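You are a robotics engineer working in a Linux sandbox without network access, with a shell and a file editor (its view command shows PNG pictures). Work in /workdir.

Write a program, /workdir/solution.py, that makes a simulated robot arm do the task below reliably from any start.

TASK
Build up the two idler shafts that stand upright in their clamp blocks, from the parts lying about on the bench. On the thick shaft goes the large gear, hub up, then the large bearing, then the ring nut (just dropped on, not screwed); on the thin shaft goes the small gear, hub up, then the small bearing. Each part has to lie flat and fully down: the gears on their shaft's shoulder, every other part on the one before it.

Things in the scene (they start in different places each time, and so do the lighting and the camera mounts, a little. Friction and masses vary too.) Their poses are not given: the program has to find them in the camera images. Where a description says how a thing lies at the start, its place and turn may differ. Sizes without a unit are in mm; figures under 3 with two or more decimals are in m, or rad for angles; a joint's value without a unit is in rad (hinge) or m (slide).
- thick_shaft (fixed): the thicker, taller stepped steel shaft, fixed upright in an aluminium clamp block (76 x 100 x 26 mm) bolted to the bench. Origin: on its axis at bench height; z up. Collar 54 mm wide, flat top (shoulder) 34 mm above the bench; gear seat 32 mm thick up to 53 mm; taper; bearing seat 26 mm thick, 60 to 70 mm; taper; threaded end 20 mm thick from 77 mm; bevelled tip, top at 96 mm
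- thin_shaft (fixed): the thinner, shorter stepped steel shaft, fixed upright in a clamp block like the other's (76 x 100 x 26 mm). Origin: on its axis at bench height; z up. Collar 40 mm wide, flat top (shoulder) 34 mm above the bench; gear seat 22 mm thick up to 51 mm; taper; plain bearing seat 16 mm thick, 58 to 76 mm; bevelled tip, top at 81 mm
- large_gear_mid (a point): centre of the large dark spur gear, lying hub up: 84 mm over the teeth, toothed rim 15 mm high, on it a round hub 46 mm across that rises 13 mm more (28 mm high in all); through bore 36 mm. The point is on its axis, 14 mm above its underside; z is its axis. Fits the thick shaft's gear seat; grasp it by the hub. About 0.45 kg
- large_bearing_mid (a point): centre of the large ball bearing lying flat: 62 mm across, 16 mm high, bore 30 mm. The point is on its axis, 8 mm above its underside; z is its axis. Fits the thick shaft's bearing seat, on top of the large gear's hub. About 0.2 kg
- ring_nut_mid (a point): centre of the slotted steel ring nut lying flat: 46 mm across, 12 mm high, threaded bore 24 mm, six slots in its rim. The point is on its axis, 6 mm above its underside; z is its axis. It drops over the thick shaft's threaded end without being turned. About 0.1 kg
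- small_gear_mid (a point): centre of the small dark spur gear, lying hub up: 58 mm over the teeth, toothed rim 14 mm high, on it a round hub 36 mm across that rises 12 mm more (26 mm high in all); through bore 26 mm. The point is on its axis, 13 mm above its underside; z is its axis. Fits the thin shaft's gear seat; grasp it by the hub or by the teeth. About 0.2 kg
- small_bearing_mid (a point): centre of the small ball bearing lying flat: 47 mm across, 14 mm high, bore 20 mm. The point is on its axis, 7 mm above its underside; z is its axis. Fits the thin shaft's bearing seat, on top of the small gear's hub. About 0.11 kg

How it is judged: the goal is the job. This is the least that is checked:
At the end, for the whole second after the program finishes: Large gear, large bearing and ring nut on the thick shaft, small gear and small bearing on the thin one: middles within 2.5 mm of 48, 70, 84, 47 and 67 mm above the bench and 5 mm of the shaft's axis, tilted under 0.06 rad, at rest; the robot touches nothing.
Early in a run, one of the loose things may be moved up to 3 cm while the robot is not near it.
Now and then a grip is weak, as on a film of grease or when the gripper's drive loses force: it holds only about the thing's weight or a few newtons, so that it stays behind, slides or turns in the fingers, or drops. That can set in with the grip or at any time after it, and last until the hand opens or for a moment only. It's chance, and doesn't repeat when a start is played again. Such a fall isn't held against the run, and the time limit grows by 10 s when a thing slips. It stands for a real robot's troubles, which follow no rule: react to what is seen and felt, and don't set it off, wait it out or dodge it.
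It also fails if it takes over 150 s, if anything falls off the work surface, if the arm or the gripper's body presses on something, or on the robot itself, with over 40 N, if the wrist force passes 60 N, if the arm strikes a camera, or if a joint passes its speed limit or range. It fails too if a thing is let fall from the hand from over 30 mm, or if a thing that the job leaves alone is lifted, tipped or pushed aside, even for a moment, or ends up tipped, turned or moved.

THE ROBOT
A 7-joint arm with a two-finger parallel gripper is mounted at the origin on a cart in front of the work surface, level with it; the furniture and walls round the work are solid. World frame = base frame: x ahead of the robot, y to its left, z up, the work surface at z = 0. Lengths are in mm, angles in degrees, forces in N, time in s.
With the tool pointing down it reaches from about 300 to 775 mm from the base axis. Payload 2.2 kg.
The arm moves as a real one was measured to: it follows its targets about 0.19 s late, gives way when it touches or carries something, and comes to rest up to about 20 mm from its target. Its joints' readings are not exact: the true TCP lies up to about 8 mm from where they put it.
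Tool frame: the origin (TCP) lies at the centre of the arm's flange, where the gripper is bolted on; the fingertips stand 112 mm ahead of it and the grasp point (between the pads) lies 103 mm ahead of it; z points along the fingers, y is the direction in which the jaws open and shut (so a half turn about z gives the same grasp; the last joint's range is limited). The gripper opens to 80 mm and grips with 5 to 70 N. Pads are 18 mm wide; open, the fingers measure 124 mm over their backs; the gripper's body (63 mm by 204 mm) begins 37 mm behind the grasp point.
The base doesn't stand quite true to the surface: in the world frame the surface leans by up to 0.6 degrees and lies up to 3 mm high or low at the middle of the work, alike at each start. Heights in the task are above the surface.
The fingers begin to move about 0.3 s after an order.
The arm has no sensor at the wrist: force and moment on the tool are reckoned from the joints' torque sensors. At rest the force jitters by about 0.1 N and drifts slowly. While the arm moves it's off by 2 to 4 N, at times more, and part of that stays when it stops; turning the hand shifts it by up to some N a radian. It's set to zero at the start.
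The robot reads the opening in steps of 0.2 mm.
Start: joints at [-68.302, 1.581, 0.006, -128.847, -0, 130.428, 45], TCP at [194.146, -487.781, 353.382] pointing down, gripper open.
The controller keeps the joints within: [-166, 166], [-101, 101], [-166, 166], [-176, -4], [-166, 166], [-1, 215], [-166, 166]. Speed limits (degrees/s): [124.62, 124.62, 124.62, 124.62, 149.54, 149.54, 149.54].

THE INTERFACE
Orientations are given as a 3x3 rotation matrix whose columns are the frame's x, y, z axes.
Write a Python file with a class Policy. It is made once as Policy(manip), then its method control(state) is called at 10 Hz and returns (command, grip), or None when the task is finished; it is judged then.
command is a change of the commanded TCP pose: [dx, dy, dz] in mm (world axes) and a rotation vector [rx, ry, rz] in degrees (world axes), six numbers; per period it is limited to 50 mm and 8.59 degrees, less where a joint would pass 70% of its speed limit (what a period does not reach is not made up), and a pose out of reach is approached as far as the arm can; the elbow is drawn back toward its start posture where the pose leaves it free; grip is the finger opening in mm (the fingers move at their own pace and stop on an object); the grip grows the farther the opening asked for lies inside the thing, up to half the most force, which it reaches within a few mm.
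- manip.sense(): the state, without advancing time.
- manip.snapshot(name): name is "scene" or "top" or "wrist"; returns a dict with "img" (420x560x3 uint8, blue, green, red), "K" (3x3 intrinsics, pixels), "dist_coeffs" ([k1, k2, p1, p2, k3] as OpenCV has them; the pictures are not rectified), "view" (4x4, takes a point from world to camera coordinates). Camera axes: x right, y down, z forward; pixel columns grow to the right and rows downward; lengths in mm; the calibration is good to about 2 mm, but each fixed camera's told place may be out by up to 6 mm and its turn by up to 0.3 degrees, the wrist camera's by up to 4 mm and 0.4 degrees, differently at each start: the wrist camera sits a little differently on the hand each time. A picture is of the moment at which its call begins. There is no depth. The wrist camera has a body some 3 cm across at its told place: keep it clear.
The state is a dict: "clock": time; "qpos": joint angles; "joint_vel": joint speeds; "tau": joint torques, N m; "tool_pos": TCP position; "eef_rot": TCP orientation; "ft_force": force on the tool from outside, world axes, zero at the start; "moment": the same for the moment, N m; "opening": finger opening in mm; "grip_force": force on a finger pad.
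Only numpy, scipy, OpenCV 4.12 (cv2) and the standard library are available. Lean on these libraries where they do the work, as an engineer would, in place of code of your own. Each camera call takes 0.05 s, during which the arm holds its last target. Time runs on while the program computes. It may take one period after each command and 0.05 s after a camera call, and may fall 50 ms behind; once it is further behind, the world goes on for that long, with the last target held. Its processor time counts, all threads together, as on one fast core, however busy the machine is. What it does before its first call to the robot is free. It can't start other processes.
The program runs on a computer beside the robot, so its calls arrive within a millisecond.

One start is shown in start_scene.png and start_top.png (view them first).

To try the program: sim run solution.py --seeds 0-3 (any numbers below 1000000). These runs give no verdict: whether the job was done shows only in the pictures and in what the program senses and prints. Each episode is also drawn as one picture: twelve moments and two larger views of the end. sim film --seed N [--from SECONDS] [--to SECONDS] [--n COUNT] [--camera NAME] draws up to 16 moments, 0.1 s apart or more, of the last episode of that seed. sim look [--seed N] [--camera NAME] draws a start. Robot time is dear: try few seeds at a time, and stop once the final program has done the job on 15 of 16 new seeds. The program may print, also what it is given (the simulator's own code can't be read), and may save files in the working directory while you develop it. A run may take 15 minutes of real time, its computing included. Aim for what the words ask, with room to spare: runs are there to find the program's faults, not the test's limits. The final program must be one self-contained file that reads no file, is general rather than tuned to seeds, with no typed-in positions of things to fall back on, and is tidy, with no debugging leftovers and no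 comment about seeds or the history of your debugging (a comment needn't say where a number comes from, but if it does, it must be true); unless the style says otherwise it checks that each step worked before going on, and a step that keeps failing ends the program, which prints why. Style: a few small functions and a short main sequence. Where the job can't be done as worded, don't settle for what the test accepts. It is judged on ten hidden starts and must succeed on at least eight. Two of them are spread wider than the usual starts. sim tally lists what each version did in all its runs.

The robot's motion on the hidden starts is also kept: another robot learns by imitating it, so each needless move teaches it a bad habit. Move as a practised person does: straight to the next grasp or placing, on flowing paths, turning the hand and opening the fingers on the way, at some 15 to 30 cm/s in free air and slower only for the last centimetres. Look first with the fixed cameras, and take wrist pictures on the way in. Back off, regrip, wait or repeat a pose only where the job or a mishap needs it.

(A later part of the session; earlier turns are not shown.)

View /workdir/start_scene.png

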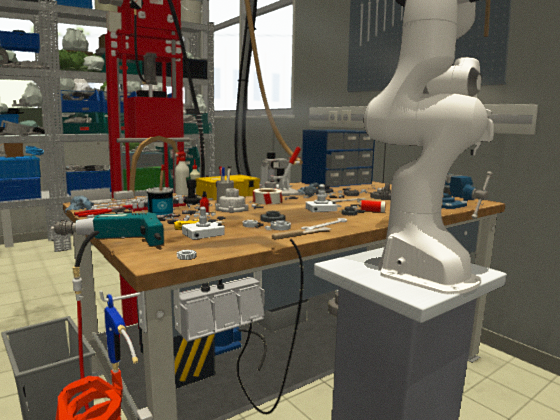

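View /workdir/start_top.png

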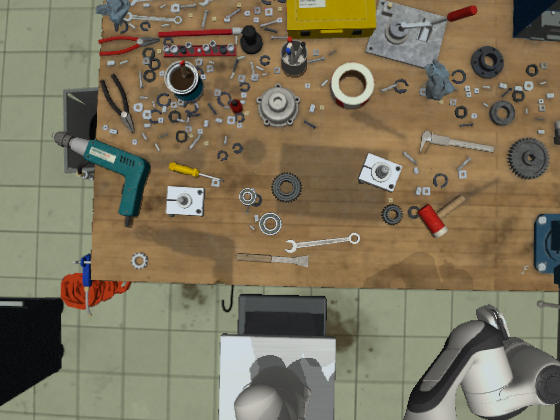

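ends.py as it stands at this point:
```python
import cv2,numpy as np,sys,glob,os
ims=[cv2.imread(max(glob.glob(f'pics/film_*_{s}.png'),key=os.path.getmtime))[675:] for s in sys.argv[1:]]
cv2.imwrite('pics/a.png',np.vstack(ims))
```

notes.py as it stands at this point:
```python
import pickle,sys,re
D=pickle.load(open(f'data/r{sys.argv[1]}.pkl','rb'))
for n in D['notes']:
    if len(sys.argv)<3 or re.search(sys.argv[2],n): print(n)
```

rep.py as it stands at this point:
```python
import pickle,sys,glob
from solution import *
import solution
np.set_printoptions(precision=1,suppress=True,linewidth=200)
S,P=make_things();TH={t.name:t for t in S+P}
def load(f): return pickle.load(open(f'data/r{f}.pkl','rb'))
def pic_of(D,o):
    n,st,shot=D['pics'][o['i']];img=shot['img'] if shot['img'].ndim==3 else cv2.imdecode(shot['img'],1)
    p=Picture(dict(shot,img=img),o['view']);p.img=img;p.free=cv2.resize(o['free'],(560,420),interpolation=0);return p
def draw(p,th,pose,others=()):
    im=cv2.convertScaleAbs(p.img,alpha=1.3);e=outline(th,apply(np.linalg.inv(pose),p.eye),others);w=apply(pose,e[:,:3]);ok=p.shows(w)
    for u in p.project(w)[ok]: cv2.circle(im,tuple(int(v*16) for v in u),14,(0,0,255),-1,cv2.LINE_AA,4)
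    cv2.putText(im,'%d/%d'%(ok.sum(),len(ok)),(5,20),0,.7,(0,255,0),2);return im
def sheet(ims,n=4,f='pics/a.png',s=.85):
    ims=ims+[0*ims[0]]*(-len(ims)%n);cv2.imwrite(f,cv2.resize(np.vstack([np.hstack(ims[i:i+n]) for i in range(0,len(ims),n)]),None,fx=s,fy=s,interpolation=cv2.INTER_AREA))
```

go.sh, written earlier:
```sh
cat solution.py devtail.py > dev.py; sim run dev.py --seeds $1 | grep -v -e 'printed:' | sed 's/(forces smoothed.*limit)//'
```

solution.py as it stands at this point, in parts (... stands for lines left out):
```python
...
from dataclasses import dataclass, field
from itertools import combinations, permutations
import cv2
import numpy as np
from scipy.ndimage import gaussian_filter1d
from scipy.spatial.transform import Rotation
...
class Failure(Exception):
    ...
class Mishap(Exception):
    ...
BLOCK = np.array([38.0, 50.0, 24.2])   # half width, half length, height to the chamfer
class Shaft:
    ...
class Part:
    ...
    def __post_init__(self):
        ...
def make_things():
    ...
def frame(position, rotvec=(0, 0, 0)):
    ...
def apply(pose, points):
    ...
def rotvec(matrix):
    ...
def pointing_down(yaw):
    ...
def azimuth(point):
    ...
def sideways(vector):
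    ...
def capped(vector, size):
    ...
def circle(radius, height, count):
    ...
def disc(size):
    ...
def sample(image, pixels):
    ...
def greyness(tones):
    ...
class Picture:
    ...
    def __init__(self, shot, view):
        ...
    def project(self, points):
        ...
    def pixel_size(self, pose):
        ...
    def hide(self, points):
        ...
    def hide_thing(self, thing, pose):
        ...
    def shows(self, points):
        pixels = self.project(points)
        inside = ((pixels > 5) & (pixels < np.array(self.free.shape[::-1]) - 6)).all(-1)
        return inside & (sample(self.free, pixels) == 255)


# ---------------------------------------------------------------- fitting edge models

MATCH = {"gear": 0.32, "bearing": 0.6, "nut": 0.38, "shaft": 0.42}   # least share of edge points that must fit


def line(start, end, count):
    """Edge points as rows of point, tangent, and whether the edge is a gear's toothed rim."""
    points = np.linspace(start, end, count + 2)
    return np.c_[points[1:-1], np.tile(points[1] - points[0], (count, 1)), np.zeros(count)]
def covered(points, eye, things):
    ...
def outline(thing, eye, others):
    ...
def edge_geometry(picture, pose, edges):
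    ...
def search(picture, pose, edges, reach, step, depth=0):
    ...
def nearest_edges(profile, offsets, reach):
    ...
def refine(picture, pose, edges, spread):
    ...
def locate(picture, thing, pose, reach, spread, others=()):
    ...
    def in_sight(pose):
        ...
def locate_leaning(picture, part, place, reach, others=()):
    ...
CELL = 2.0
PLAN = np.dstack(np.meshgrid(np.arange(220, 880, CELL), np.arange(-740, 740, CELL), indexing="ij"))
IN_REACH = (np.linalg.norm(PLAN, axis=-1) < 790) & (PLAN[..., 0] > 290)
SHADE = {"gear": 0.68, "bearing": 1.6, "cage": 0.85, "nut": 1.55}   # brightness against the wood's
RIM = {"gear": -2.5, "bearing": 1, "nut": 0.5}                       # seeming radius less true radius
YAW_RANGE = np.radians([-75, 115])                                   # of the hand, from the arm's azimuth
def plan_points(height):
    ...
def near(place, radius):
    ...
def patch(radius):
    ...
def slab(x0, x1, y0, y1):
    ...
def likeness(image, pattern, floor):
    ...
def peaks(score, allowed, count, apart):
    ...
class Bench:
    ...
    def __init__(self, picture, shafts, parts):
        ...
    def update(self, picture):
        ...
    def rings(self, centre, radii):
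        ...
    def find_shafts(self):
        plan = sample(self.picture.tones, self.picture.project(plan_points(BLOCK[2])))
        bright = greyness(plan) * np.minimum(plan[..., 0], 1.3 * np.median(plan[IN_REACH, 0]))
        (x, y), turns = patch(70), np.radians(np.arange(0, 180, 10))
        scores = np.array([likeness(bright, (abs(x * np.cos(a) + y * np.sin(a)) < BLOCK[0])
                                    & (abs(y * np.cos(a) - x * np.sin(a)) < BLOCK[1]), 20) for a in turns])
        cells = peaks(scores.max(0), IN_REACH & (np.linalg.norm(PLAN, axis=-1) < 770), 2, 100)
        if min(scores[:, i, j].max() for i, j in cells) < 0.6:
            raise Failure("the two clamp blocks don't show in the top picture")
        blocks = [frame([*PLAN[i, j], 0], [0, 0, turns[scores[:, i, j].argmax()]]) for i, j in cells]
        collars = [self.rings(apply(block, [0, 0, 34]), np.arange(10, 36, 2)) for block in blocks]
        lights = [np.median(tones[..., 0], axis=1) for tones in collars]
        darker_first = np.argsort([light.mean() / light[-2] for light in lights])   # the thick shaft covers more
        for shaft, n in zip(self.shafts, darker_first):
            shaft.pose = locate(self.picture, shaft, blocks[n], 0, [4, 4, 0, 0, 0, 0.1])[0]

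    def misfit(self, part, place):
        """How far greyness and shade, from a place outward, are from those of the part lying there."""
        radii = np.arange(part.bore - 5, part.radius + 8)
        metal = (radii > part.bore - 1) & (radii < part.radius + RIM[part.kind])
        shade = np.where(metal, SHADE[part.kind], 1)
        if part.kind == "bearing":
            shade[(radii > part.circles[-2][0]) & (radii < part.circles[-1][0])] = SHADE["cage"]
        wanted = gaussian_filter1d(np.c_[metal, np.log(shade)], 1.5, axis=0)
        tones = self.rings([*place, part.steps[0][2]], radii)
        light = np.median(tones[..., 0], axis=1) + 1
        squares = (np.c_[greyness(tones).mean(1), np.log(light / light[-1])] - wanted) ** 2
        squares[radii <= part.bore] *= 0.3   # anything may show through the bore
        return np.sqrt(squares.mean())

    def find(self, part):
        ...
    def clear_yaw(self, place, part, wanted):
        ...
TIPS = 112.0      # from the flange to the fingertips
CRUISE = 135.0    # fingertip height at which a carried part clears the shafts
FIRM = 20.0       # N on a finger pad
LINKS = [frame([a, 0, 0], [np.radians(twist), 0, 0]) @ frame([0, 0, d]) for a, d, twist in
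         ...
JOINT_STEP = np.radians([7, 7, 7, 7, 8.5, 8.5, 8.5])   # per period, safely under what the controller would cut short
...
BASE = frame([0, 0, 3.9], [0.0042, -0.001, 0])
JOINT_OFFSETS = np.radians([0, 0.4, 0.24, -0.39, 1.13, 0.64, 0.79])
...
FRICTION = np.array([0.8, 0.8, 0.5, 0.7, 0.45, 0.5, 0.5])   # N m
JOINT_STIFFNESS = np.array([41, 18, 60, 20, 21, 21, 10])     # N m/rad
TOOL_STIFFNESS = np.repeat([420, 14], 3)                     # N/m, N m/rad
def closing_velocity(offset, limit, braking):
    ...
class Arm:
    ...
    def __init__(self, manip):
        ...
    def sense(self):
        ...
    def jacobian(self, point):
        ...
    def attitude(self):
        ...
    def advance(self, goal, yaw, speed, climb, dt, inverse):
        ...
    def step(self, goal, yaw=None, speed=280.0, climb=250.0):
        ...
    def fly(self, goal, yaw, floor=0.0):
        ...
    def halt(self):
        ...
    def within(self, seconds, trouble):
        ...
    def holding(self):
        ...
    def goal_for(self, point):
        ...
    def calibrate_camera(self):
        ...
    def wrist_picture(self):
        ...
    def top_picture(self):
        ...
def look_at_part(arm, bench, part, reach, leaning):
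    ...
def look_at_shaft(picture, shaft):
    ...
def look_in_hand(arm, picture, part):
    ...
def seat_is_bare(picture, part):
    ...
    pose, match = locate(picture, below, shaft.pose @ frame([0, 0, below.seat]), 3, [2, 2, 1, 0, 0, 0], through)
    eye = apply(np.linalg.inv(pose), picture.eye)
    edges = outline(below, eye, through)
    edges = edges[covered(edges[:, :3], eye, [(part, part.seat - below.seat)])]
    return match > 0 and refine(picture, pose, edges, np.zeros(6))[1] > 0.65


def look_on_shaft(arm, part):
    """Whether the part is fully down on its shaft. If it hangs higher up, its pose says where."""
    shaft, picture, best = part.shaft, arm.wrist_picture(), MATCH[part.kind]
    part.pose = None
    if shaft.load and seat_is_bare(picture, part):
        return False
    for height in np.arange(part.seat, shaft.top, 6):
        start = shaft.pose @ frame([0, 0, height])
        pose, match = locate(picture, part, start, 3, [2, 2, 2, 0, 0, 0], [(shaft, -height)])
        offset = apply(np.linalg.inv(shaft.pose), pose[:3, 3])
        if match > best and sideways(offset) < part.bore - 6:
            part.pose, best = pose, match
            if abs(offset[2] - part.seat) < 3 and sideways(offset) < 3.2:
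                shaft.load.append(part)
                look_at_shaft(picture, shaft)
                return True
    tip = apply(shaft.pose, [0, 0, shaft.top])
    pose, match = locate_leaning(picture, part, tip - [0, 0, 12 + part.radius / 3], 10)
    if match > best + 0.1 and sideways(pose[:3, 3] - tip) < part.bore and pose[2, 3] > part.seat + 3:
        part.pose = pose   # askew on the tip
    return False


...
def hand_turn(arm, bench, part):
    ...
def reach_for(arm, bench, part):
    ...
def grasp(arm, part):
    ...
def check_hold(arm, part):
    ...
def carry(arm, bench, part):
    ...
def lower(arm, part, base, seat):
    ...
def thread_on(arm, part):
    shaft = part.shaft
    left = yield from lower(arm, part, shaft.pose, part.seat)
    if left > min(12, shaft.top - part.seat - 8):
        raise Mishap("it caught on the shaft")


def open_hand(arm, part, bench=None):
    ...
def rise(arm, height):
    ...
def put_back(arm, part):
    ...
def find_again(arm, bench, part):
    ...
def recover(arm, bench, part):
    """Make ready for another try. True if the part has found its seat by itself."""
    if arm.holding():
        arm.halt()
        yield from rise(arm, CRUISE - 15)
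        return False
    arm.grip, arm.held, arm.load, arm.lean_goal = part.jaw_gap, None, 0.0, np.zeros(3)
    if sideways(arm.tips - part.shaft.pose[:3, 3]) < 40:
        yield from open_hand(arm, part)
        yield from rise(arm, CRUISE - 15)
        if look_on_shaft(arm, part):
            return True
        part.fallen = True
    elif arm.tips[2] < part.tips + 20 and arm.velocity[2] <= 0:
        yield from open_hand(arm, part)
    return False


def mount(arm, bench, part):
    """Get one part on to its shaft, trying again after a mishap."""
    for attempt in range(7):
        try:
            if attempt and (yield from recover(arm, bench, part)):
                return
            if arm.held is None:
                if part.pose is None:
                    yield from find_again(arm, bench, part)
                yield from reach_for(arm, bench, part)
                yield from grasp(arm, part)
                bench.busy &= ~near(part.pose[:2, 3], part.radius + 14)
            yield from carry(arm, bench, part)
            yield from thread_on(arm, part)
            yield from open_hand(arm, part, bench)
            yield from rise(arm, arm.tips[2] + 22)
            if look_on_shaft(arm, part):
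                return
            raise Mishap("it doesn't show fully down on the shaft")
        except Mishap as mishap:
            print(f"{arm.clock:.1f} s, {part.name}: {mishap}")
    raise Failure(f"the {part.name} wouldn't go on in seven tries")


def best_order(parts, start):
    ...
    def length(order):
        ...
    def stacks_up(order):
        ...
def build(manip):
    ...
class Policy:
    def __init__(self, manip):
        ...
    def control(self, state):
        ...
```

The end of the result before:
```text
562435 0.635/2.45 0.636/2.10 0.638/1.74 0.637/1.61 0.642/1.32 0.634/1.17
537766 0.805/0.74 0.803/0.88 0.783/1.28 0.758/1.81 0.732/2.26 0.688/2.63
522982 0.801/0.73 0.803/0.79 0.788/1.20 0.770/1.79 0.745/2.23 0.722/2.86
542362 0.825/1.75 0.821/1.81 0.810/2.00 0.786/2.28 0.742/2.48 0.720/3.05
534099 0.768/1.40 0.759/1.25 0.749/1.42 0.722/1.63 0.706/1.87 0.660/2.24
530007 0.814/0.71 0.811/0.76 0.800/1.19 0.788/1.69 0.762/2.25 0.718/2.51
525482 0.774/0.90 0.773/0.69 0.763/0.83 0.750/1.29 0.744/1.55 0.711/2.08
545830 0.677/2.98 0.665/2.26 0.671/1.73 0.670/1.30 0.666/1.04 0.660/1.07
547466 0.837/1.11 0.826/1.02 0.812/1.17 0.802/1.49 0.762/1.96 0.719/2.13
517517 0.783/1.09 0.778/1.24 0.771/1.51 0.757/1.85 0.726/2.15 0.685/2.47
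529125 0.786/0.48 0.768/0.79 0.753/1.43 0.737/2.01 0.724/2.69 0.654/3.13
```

```bash
cd /workdir && python3 - <<'E'
s=open('solution.py').read()
def rep(a,b):
    global s
    assert s.count(a)==1,a
    s=s.replace(a,b)
rep('"bearing": 0.6, "nut"','"bearing": 0.5, "nut"')
rep('''def look_on_shaft(arm, part):
    """Whether the part is fully down on its shaft. If it hangs higher up, its pose says where."""
    shaft, picture, best = part.shaft, arm.wrist_picture(), MATCH[part.kind]
''','''def look_on_shaft(arm, part, felt=False):
    """Whether the part is fully down on its shaft. If it hangs higher up, its pose says where.

    A blurred picture will do if the part was `felt` to reach its seat.
    """
    shaft, picture, best = part.shaft, arm.wrist_picture(), MATCH[part.kind] * (0.8 if felt else 1)
''')
rep('''    shaft = part.shaft
    left = yield from lower(arm, part, shaft.pose, part.seat)
    if left > min(12, shaft.top - part.seat - 8):
        raise Mishap("it caught on the shaft")
''','''    """Lower the part over its shaft. True if it went all the way down."""
    shaft = part.shaft
    left = yield from lower(arm, part, shaft.pose, part.seat)
    if left > min(12, shaft.top - part.seat - 8):
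        raise Mishap("it caught on the shaft")
    return left < 3
''')
rep('''            yield from thread_on(arm, part)
''','''            felt = yield from thread_on(arm, part)
''')
rep('''            if look_on_shaft(arm, part):
                return
''','''            if look_on_shaft(arm, part, felt):
                return
''')
open('solution.py','w').write(s)
E
md5sum solution.py; sim run solution.py --seeds 104-107; python3 ends.py 104 105 106 107
```

View /workdir/pics/a.png

```text
b8cce7014c463f25a72c29299908a284  solution.py
seed 104: ran (38.39 s, 0.34 s of it while the program computed)
  peaks (forces smoothed over 0.04 s; joint_speed as a share of its limit): {'wrist_N': 7.97, 'joint_speed': 0.38}
seed 105: ran (35.21 s, 0.31 s of it while the program computed)
  peaks (forces smoothed over 0.04 s; joint_speed as a share of its limit): {'wrist_N': 9.3, 'joint_speed': 0.51}
seed 106: ran (18.6 s, 0.3 s of it while the program computed)
  peaks (forces smoothed over 0.04 s; joint_speed as a share of its limit): {'wrist_N': 27.66, 'joint_speed': 0.48}
  printed:
    6.1 s, small gear: it caught on the shaft
    7.9 s, small gear: it caught on the shaft
    9.7 s, small gear: it caught on the shaft
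    11.6 s, small gear: it caught on the shaft
    13.5 s, small gear: it caught on the shaft
    15.4 s, small gear: it caught on the shaft
    17.3 s, small gear: it caught on the shaft
    Stopped: the small gear wouldn't go on in seven tries
seed 107: ran (34.69 s, 0.29 s of it while the program computed)
  peaks (forces smoothed over 0.04 s; joint_speed as a share of its limit): {'wrist_N': 9.81, 'joint_speed': 0.48}
seed 104 drawn, picture: /workdir/pics/film_46_104.png
seed 105 drawn, picture: /workdir/pics/film_46_105.png
seed 106 drawn, picture: /workdir/pics/film_46_106.png
seed 107 drawn, picture: /workdir/pics/film_46_107.png
4 run
```

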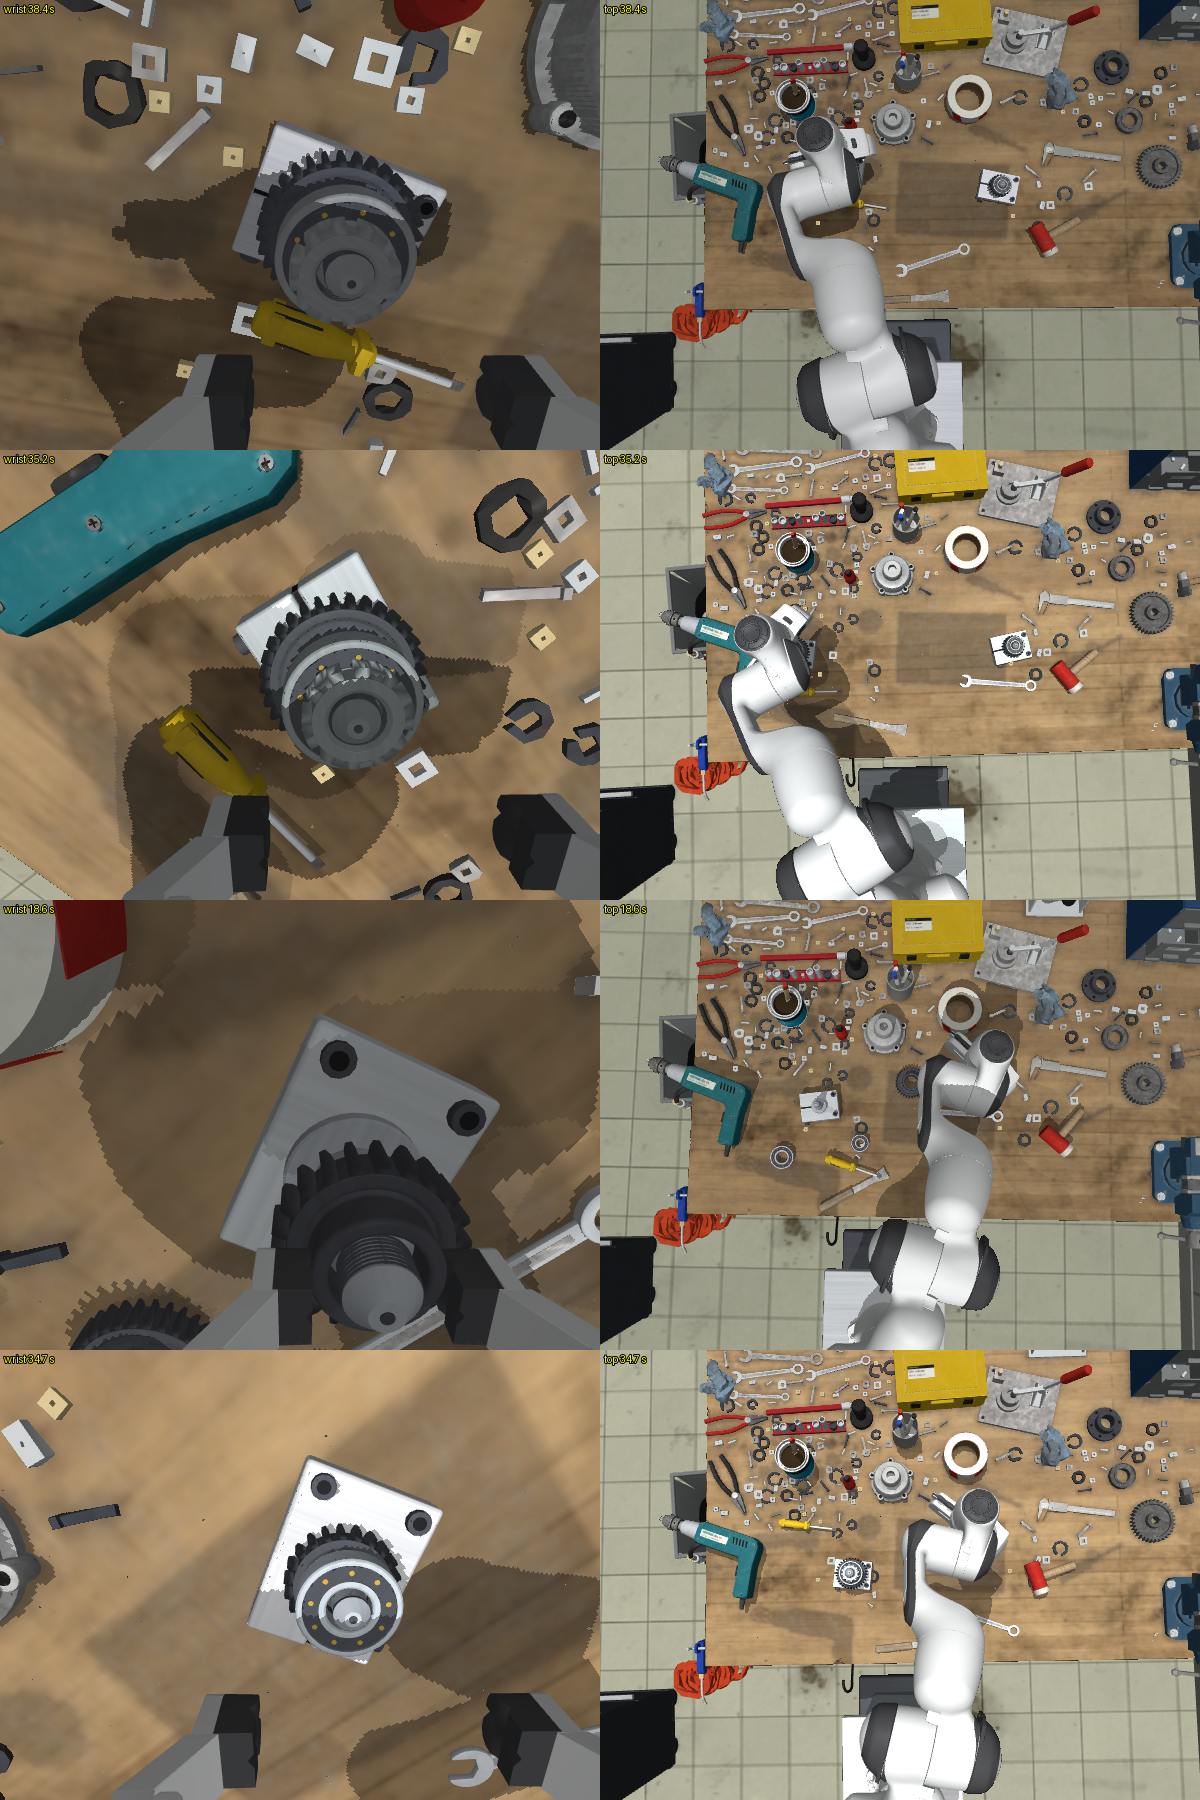

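```bash
cd /workdir && cat grab.py t_top.py; sh go.sh 106; id=$(ls -t data/r*.pkl | head -1 | tr -dc 0-9); python3 notes.py $id | head -24
```

```text
import pickle,glob,numpy as np
class Policy:
    def __init__(s,m): s.m=m
    def control(s,st):
        d={n:s.m.snapshot(n) for n in("top","scene","wrist")}; d['top2']=s.m.snapshot('top'); d['st']=st
        import os,time
        pickle.dump(d,open('data/start_%d.pkl'%int(abs(d['top']['view'][0,3]*1000)+abs(d['top']['view'][1,3]*1000)),'wb'))
        np.set_printoptions(precision=4,suppress=True,linewidth=150)
        print(int(abs(d['top']['view'][0,3]*1000)+abs(d['top']['view'][1,3]*1000)))
        return None
import pickle,time,sys
from solution import *
import solution
_r=solution.refine
def rr(*a):
    r=_r(*a)
    if len(a[2])==60: print('cal %.2f'%r[1],end=' ')
    return r
solution.refine=rr
np.set_printoptions(precision=2,suppress=True,linewidth=190)
GT=pickle.load(open('data/gt.pkl','rb'));ims=[]
for i in range(16):
    d=pickle.load(open(f'data/s{i}.pkl','rb'));S,P=make_things();t=time.time()
    class M:
        def sense(s): return d['st']
        def snapshot(s,n): return d[n]
    arm=Arm(M());T=frame(d['st']['tool_pos']);T[:3,:3]=d['st']['eef_rot'];sh=np.linalg.inv(d['wrist']['view']@T)@arm.camera
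    b=Bench(arm.top_picture(),S,P);ms=[];mf=b.misfit;out=[]
    b.misfit=lambda p,x:(ms.append(mf(p,x)),ms[-1])[1]
    t1=time.time();y=[b.clear_yaw(p.pose[:3,3],p,azimuth(p.pose[:3,3])-.5) for p in P];t2=time.time();y+=[b.clear_yaw(s.pose[:3,3],P[3*k],azimuth(s.pose[:3,3])-.5) for k,s in enumerate(S)]
    print(i,'%.2f %.3f'%(t1-t,(t2-t1)/5),apply(sh,[0,0,108.3])-[0,0,108.3],out,[round(float(np.linalg.norm(x.pose[:2,3]-g[:2,3]))) for x,g in zip(S+P,GT[i])])
    im=sample(d['top']['img'],b.picture.project(plan_points(12)));im[b.busy]=im[b.busy]//2+np.uint8([0,100,0])
    for k,(p,yy) in enumerate(zip(P+[P[0],P[3]],y)):
        c=(p if k<5 else p.shaft).pose[:2,3];g=p.jaw_gap/2
        for x0,x1,y0,y1 in((-11,11,g,g+20),(-11,11,-g,-g-20),(-32,32,-102,102),(62,92,-35,-5)):
            q=c+np.array([(x0,y0),(x1,y0),(x1,y1),(x0,y1)])@pointing_down(yy)[:2,:2].T;cv2.polylines(im,[((q-PLAN[0,0])/2)[:,::-1].astype(np.int32)],True,(0,0,255))
    ims.append(im[::-1,::-1][:300,90:690])
cv2.imwrite('pics/a.png',np.vstack([np.hstack(ims[3*i:3*i+3]) for i in range(5)]))
seed 106: ran (18.57 s, 0.28 s of it while the program computed)
  peaks : {'wrist_N': 27.56, 'joint_speed': 0.48}
    6.1 s, small gear: it caught on the shaft
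    7.9 s, small gear: it caught on the shaft
    9.7 s, small gear: it caught on the shaft
    11.6 s, small gear: it caught on the shaft
    13.5 s, small gear: it caught on the shaft
    15.4 s, small gear: it caught on the shaft
    17.3 s, small gear: it caught on the shaft
    Stopped: the small gear wouldn't go on in seven tries
    id 576045 t 17.3
seed 106 drawn, picture: /workdir/pics/film_47_106.png
1 run
0.31 find_shafts thick shaft [580.2 180.4   0. ]  0.58
0.31 find_shafts thin shaft [ 671.9 -226.9    0. ]  0.66
0.38 > reach_for
1.43 look_at_part small gear [ 397.5 -272.3   -0. ] tilt 0.0 0.79
1.68 look_at_part small gear [ 397.3 -272.1   -0. ] tilt 0.0 0.74
1.93 look_at_part small gear [ 397.5 -272.3   -0. ] tilt 0.0 0.63
2.17 look_at_part small gear [ 397.6 -272.4   -0. ] tilt 0.0 0.57
2.38 > grasp
2.98 grasped 35.41 [  1.8   0.  129.3] tipz 17.3 yaw -45
2.98 > carry
3.83 look_in_hand small gear [  2.1  -0.2 129.5] tilt 0.3 0.53
4.38 look_in_hand small gear [  2.2  -0.2 129.6] tilt 0.4 0.60
4.38 look_at_shaft thin shaft [ 670.3 -222.    -0. ]  0.36
4.62 look_in_hand small gear [  2.   -0.1 129.8] tilt 0.7 0.61
4.62 look_at_shaft thin shaft [ 670.6 -221.6   -0.1]  0.43
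4.88 look_in_hand small gear [  1.9  -0.2 129.9] tilt 0.8 0.57
4.88 look_at_shaft thin shaft [ 670.6 -221.4   -0.1]  0.44
4.97 > lower
6.08 lowered 23.32 [ 0.6 -0.9]
6.08 > recover
6.67 > carry
6.97 > lower
7.88 lowered 23.31 [ 0.5 -0.9]
7.88 > recover
```

```bash
cd /workdir && sim run grab.py --seeds 200-229 | grep -c ran; cat > t_sh.py <<'E'
from rep import *
shots=[(f's{i}',pickle.load(open(f'data/s{i}.pkl','rb'))) for i in range(16)]
seen={int(abs(d['top']['view'][0,3]*1000)+abs(d['top']['view'][1,3]*1000)) for _,d in shots}
shots+=[(f[11:-4],pickle.load(open(f,'rb'))) for f in sorted(glob.glob('data/start_*.pkl')) if int(f[11:-4]) not in seen]
for i in('576045','562435'):
    D=load(i);d={'st':D['pics'][0][1]}
    for n in('top','wrist'):
        s=[p for p in D['pics'] if p[0]==n][0][2];d[n]=dict(s,img=s['img'] if s['img'].ndim==3 else cv2.imdecode(s['img'],1))
    shots.append((i,d))
def bench_of(d):
    S,P=make_things()
    class M:
        def sense(s): return d['st']
        def snapshot(s,n): return d[n]
    return Bench(Arm(M()).top_picture(),S,P),S,P
if __name__=='__main__':
  ims=[]
  for n,d in shots:
    b,S,P=bench_of(d);row=[]
    for s in S:
        c=b.picture.project(apply(s.pose,[0,0,34]));k=4.5
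        row.append(cv2.warpAffine(d['top']['img'],np.array([[k,0,70-c[0]*k],[0,k,85-c[1]*k]]),(140,170),flags=cv2.INTER_CUBIC))
    im=np.hstack(row+[np.zeros((170,8,3),np.uint8)]);cv2.putText(im,n,(0,12),0,.45,(0,0,255));ims.append(im)
    if any(p.pose is None for p in P): print(n,'missing',[p.name for p in P if p.pose is None])
  sheet(ims,6,s=1)
E
python3 t_sh.py
```

View /workdir/pics/a.png

```text
30
```

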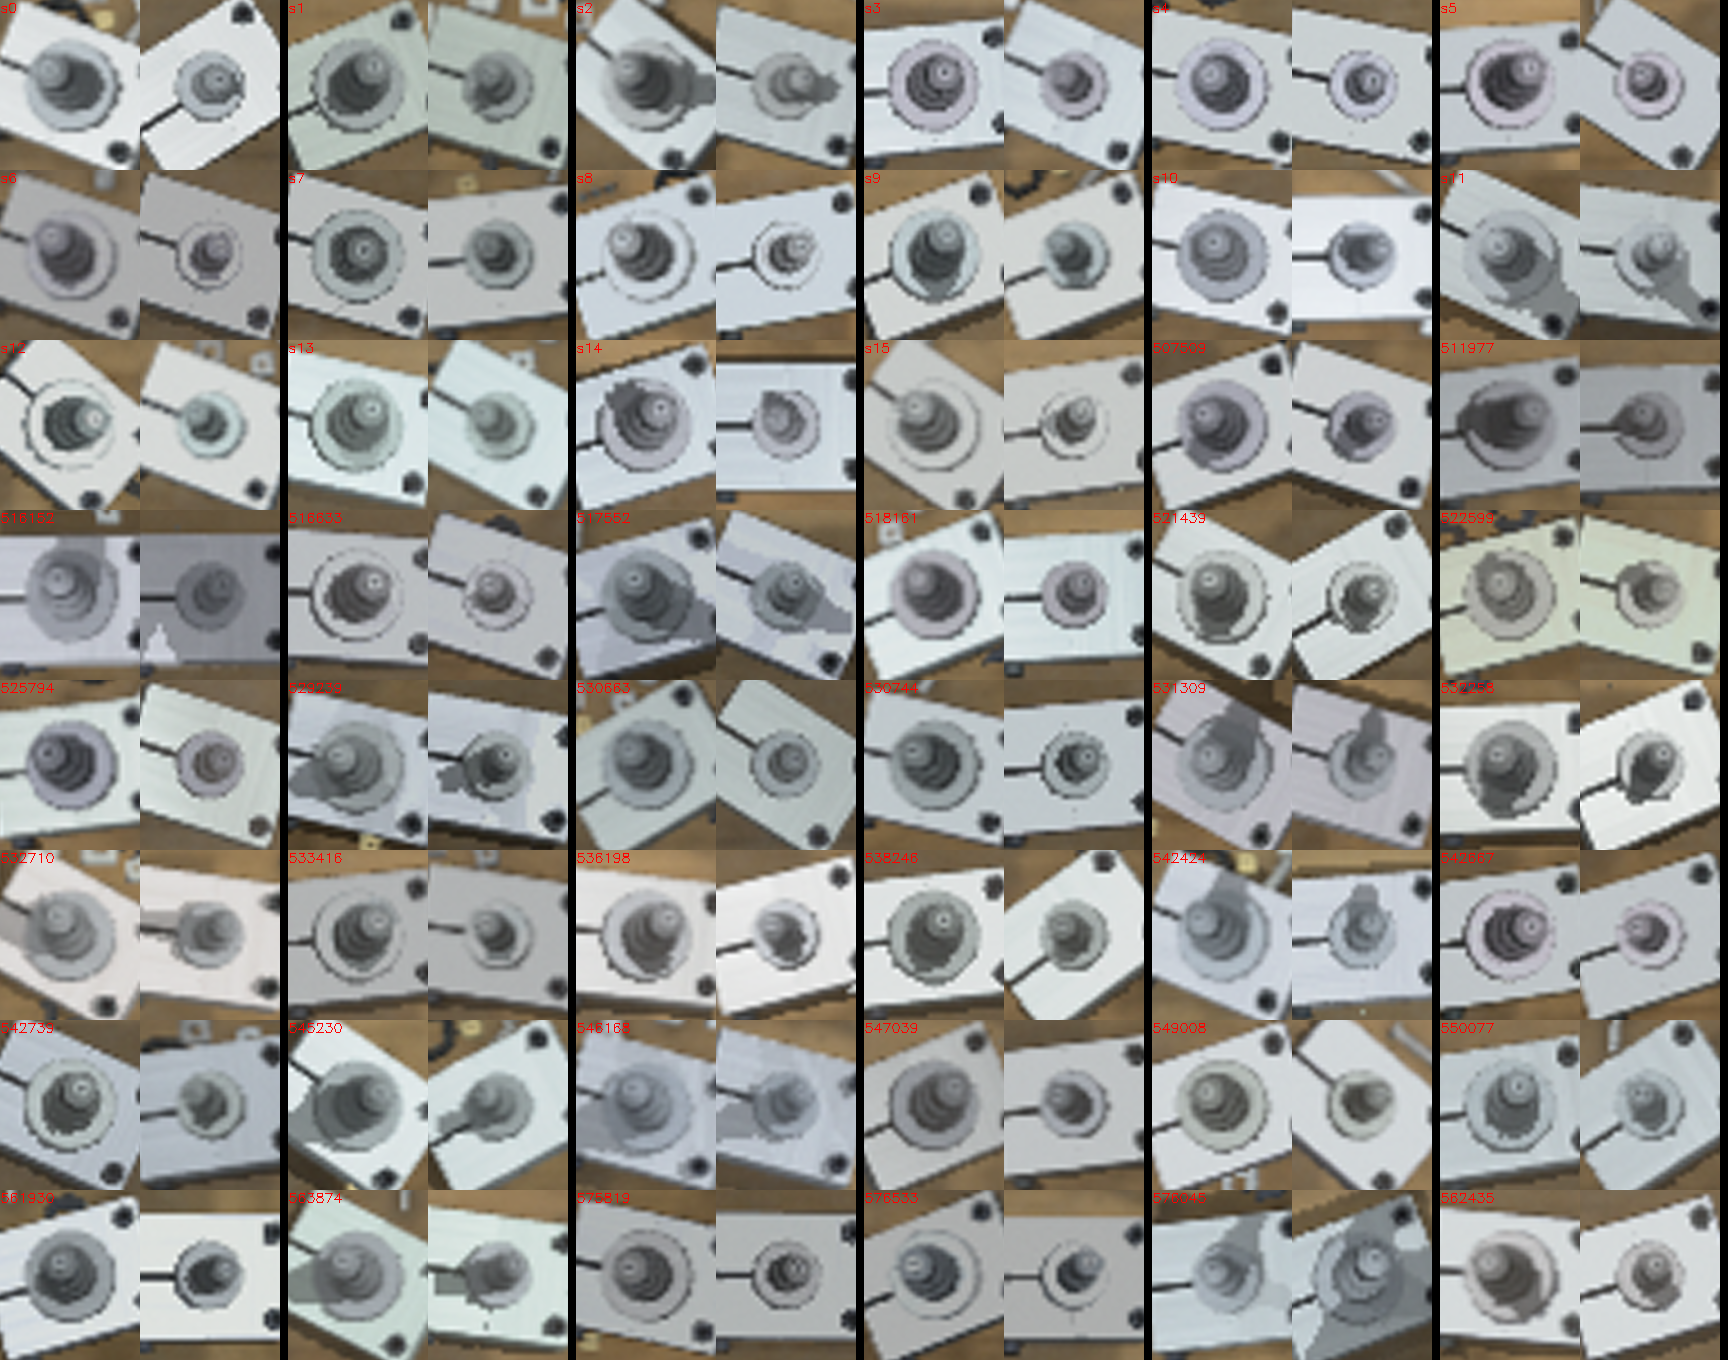

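```bash
cd /workdir && cat > t_sh2.py <<'E'
from t_sh import *
A=[];B=[]
for n,d in shots:
    b,S,P=bench_of(d);sc=[]
    for s in S:
        def edge(r):
            l=np.log(b.rings(apply(s.pose,[0,0,32]),r+np.arange(-3,3.1,1))[...,0]+10);return np.median(np.ptp(l,axis=0))
        sc.append((edge(27),edge(20)))
    sc=np.array(sc)[::-1 if n=='576045' else 1]
    A.append((sc[0,0]-sc[1,0]));B.append(np.log(sc[:,0]/sc[:,1]))
    if n in('576045','516152','517552','s11','529739'): print(n,sc*100)
B=np.array(B);print(np.sort(A)[:6]*100,np.median(A)*100);print(np.sort(B[:,0]-B[:,1])[:8],np.sort(B[:,0])[:5],np.sort(B[:,1])[-5:])
# wrist: right against wrong model on first looks
for i in '576045 562435 537766 522982 542362 534099 530007 525482 545830 547466 517517 529125'.split():
    D=load(i);out=[];k={}
    for o in D['obs']:
        if o['who']=='look_at_shaft' and not o['others'] and k.setdefault(o['name'],0)<3:
            k[o['name']]+=1;p=pic_of(D,o);th=TH[o['name']];ot=TH['thin shaft' if 'thick' in th.name else 'thick shaft']
            out.append('%.2f/%.2f'%tuple(locate(p,t,o['prior'],o['reach'],o['spread'])[1] for t in(th,ot)))
    print(i,*out)
E
python3 t_sh2.py
```

```text
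s11 [[12.7 13.7]
 [ 2.1 13.2]]
516152 [[21.3  7.6]
 [ 1.4 23.9]]
517552 [[24.9 17.7]
 [ 5.  24.7]]
576045 [[15.8 20.9]
 [ 3.6 12.9]]
[ 9.1 10.6 12.  12.2 12.4 13.1] 20.364391
[1.  1.6 1.7 1.7 1.8 1.9 2.1 2.2] [-0.9 -0.8 -0.6 -0.5 -0.5] [-2.1 -1.9 -1.7 -1.6 -1.3]
576045 0.36/0.77 0.44/0.84 0.44/0.90
562435 0.48/0.30 0.54/0.30 0.58/0.34 0.51/0.43 0.58/0.48 0.86/0.64
537766 0.00/0.00 0.00/0.00 0.74/0.82 0.00/0.00 0.92/0.61 0.87/0.39
522982 0.74/0.32 0.74/0.32 0.93/0.97 0.81/0.78 0.82/0.80
542362 0.81/0.42 0.86/0.51 0.84/0.39 0.83/0.32 0.89/0.38
534099 0.00/0.00 0.00/0.00 0.90/0.97 0.69/0.32 0.83/0.36
530007 0.64/0.38 0.69/0.36 0.80/0.56 0.00/0.00 0.00/0.00 0.89/0.45
525482 0.49/0.48 0.66/0.27 0.69/0.31 0.69/0.33 0.81/0.76 0.68/0.42
545830 0.50/0.31 0.61/0.36 0.51/0.36 0.49/0.36 0.82/0.58
547466 0.76/0.50 0.74/0.33 0.77/0.50 0.84/0.33 0.87/0.35
517517 0.84/0.26 0.81/0.36 0.83/0.42 0.55/0.60 0.74/0.42 0.76/0.57
529125 0.70/0.26 0.78/0.34 0.87/0.36 0.80/0.41 0.78/0.49 0.83/0.67
```

```bash
cd /workdir && python3 - <<'E'
s=open('solution.py').read()
def rep(a,b):
    global s
    assert s.count(a)==1,a
    s=s.replace(a,b)
a=s.index('        collars = [');b=s.index('    def misfit')
s=s[:a]+'''        blocks.sort(key=self.wide_collar, reverse=True)
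        for shaft, block in zip(self.shafts, blocks):
            shaft.pose = locate(self.picture, shaft, block, 0, [4, 4, 0, 0, 0, 0.1])[0]

    def wide_collar(self, block):
        """How clearly the rim of the thick shaft's collar shows on a block."""
        thick = self.shafts[0]
        radius, _, top = thick.steps[0]
        centre = apply(locate(self.picture, thick, block, 0, [4, 4, 0, 0, 0, 0.1])[0], [0, 0, top - 2])
        light = np.log(self.rings(centre, radius + np.arange(-3, 4))[..., 0] + 10)
        return np.median(np.ptp(light, axis=0))

'''+s[b:]
rep('''        yield from rise(arm, CRUISE - 15)
        return False
''','''        yield from rise(arm, CRUISE - 15)
        picture = arm.wrist_picture()
        look_in_hand(arm, picture, part)
        look_at_shaft(picture, part.shaft)
        return False
''')
open('solution.py','w').write(s)
E
cat > t_sh3.py <<'E'
from t_sh import *
V=[]
for n,d in shots:
    b,S,P=bench_of(d);V.append([b.wide_collar(s.pose) for s in S])
V=np.array(V)*100;print(np.sort(V[:,0])[:5],np.sort(V[:,1])[-5:],np.sort(V[:,0]-V[:,1])[:5])
E
python3 t_sh3.py; python3 t_sh.py
```

View /workdir/pics/a.png

```text
[12.1 12.2 12.4 12.8 12.8] [2.8 3.3 3.6 4.3 4.8] [ 8.5 10.7 11.8 11.9 12.2]
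```

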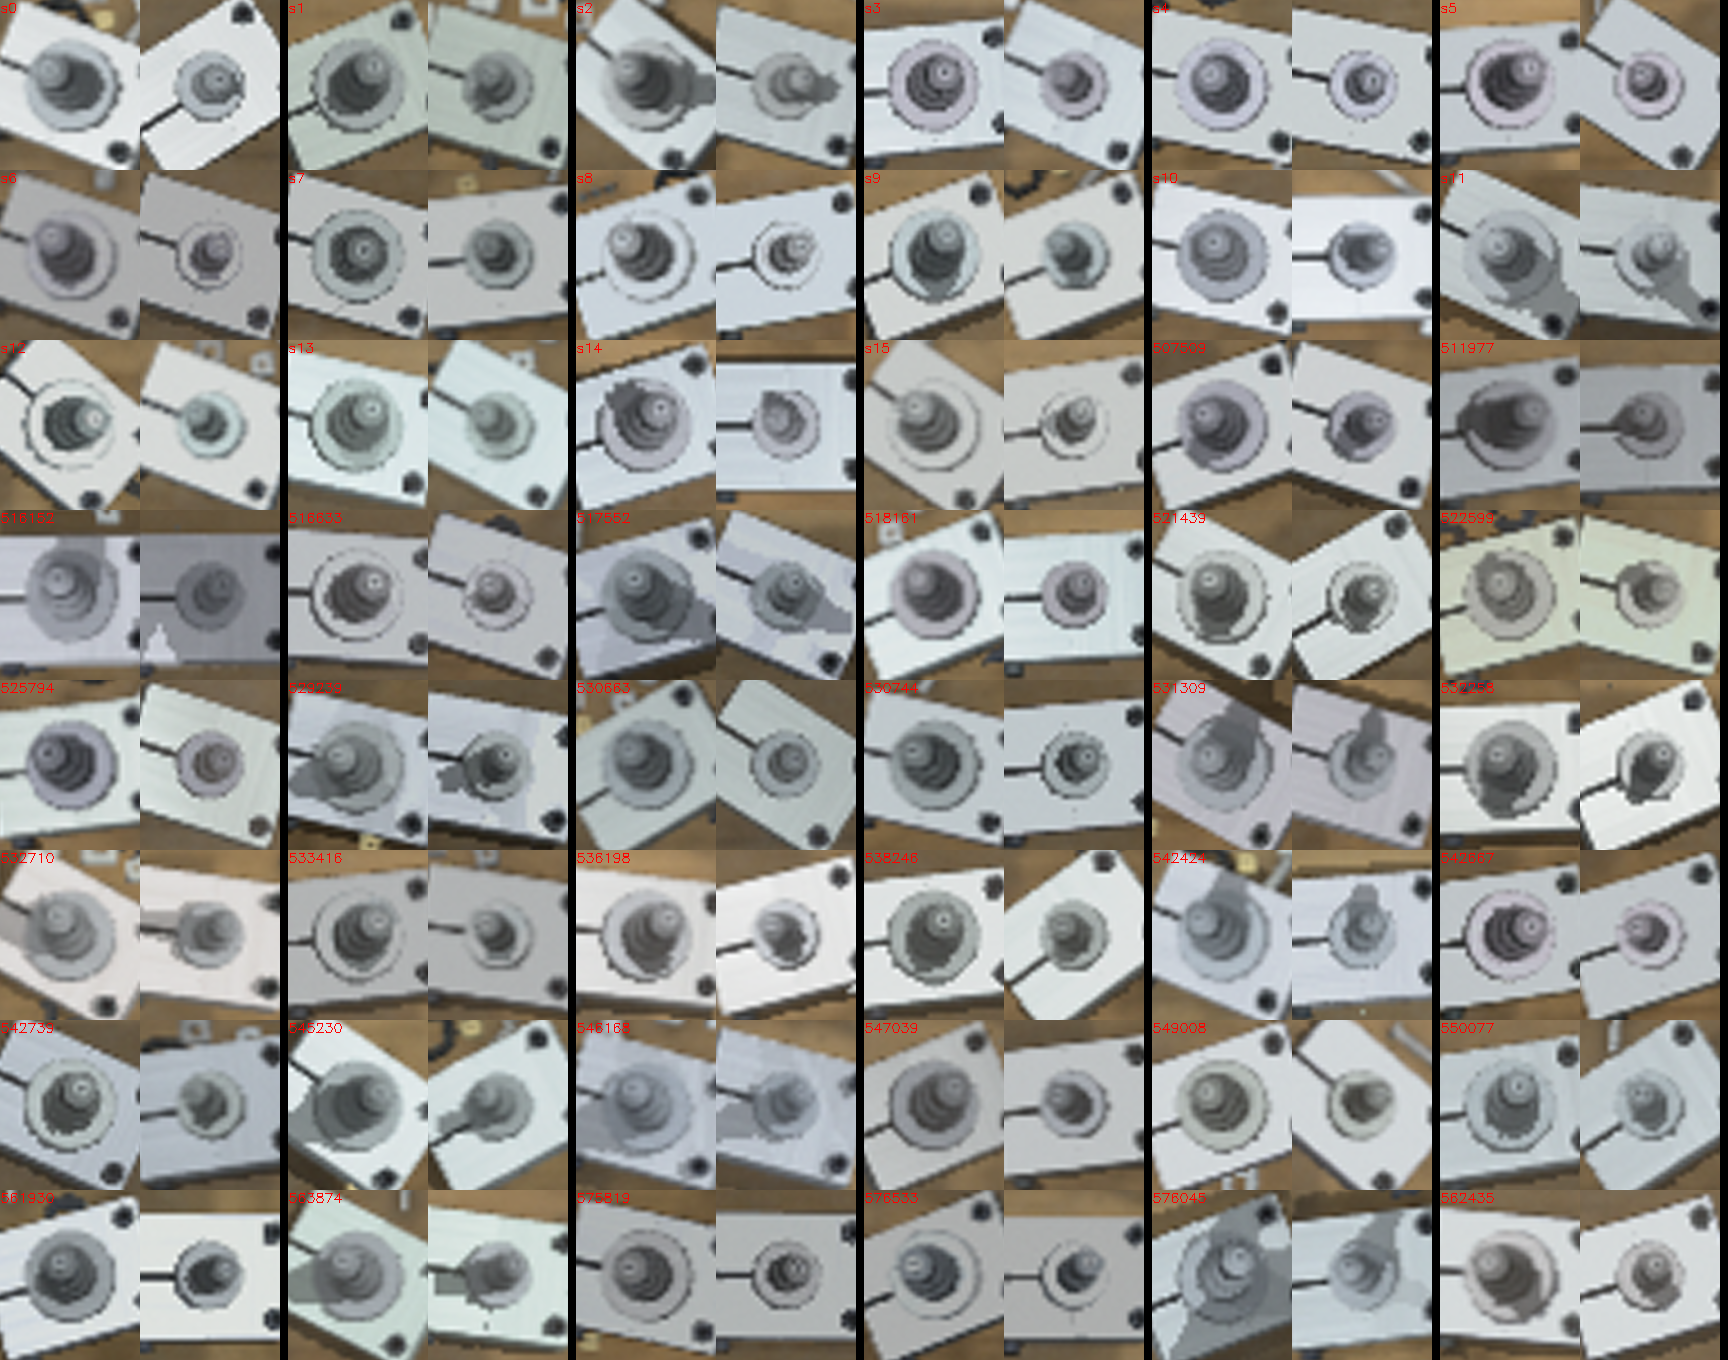

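```bash
cd /workdir && cat > t_pp.py <<'E'
from t_sh import *
ims=[];C=[]
for n,d in shots:
    b,S,P=bench_of(d);row=[];C.append([b.misfit(p,p.pose[:2,3]) for p in P]+[b.misfit(P[4],P[2].pose[:2,3])-b.misfit(P[2],P[2].pose[:2,3]),b.misfit(P[2],P[4].pose[:2,3])-b.misfit(P[4],P[4].pose[:2,3])])
    for s in P:
        c=b.picture.project(apply(s.pose,[0,0,12]));k=1.9
        row.append(cv2.warpAffine(d['top']['img'],np.array([[k,0,40-c[0]*k],[0,k,45-c[1]*k]]),(80,90),flags=cv2.INTER_CUBIC))
    im=np.hstack(row+[np.zeros((90,8,3),np.uint8)]);cv2.putText(im,n,(0,10),0,.4,(0,0,255));ims.append(im)
sheet(ims,4,s=1);C=np.array(C)*100;print(np.sort(C,0)[-4:,:5],np.sort(C,0)[:4,5:])
E
python3 t_pp.py
```

View /workdir/pics/a.png

```text
[[15.3 12.5 14.6 19.4 12.1]
 [15.6 13.3 14.8 20.3 12.6]
 [15.7 13.8 15.3 20.7 12.8]
 [18.2 15.9 15.6 20.8 13.8]] [[8.7 4. ]
 [8.8 5.2]
 [9.3 5.9]
 [9.4 7. ]]
```

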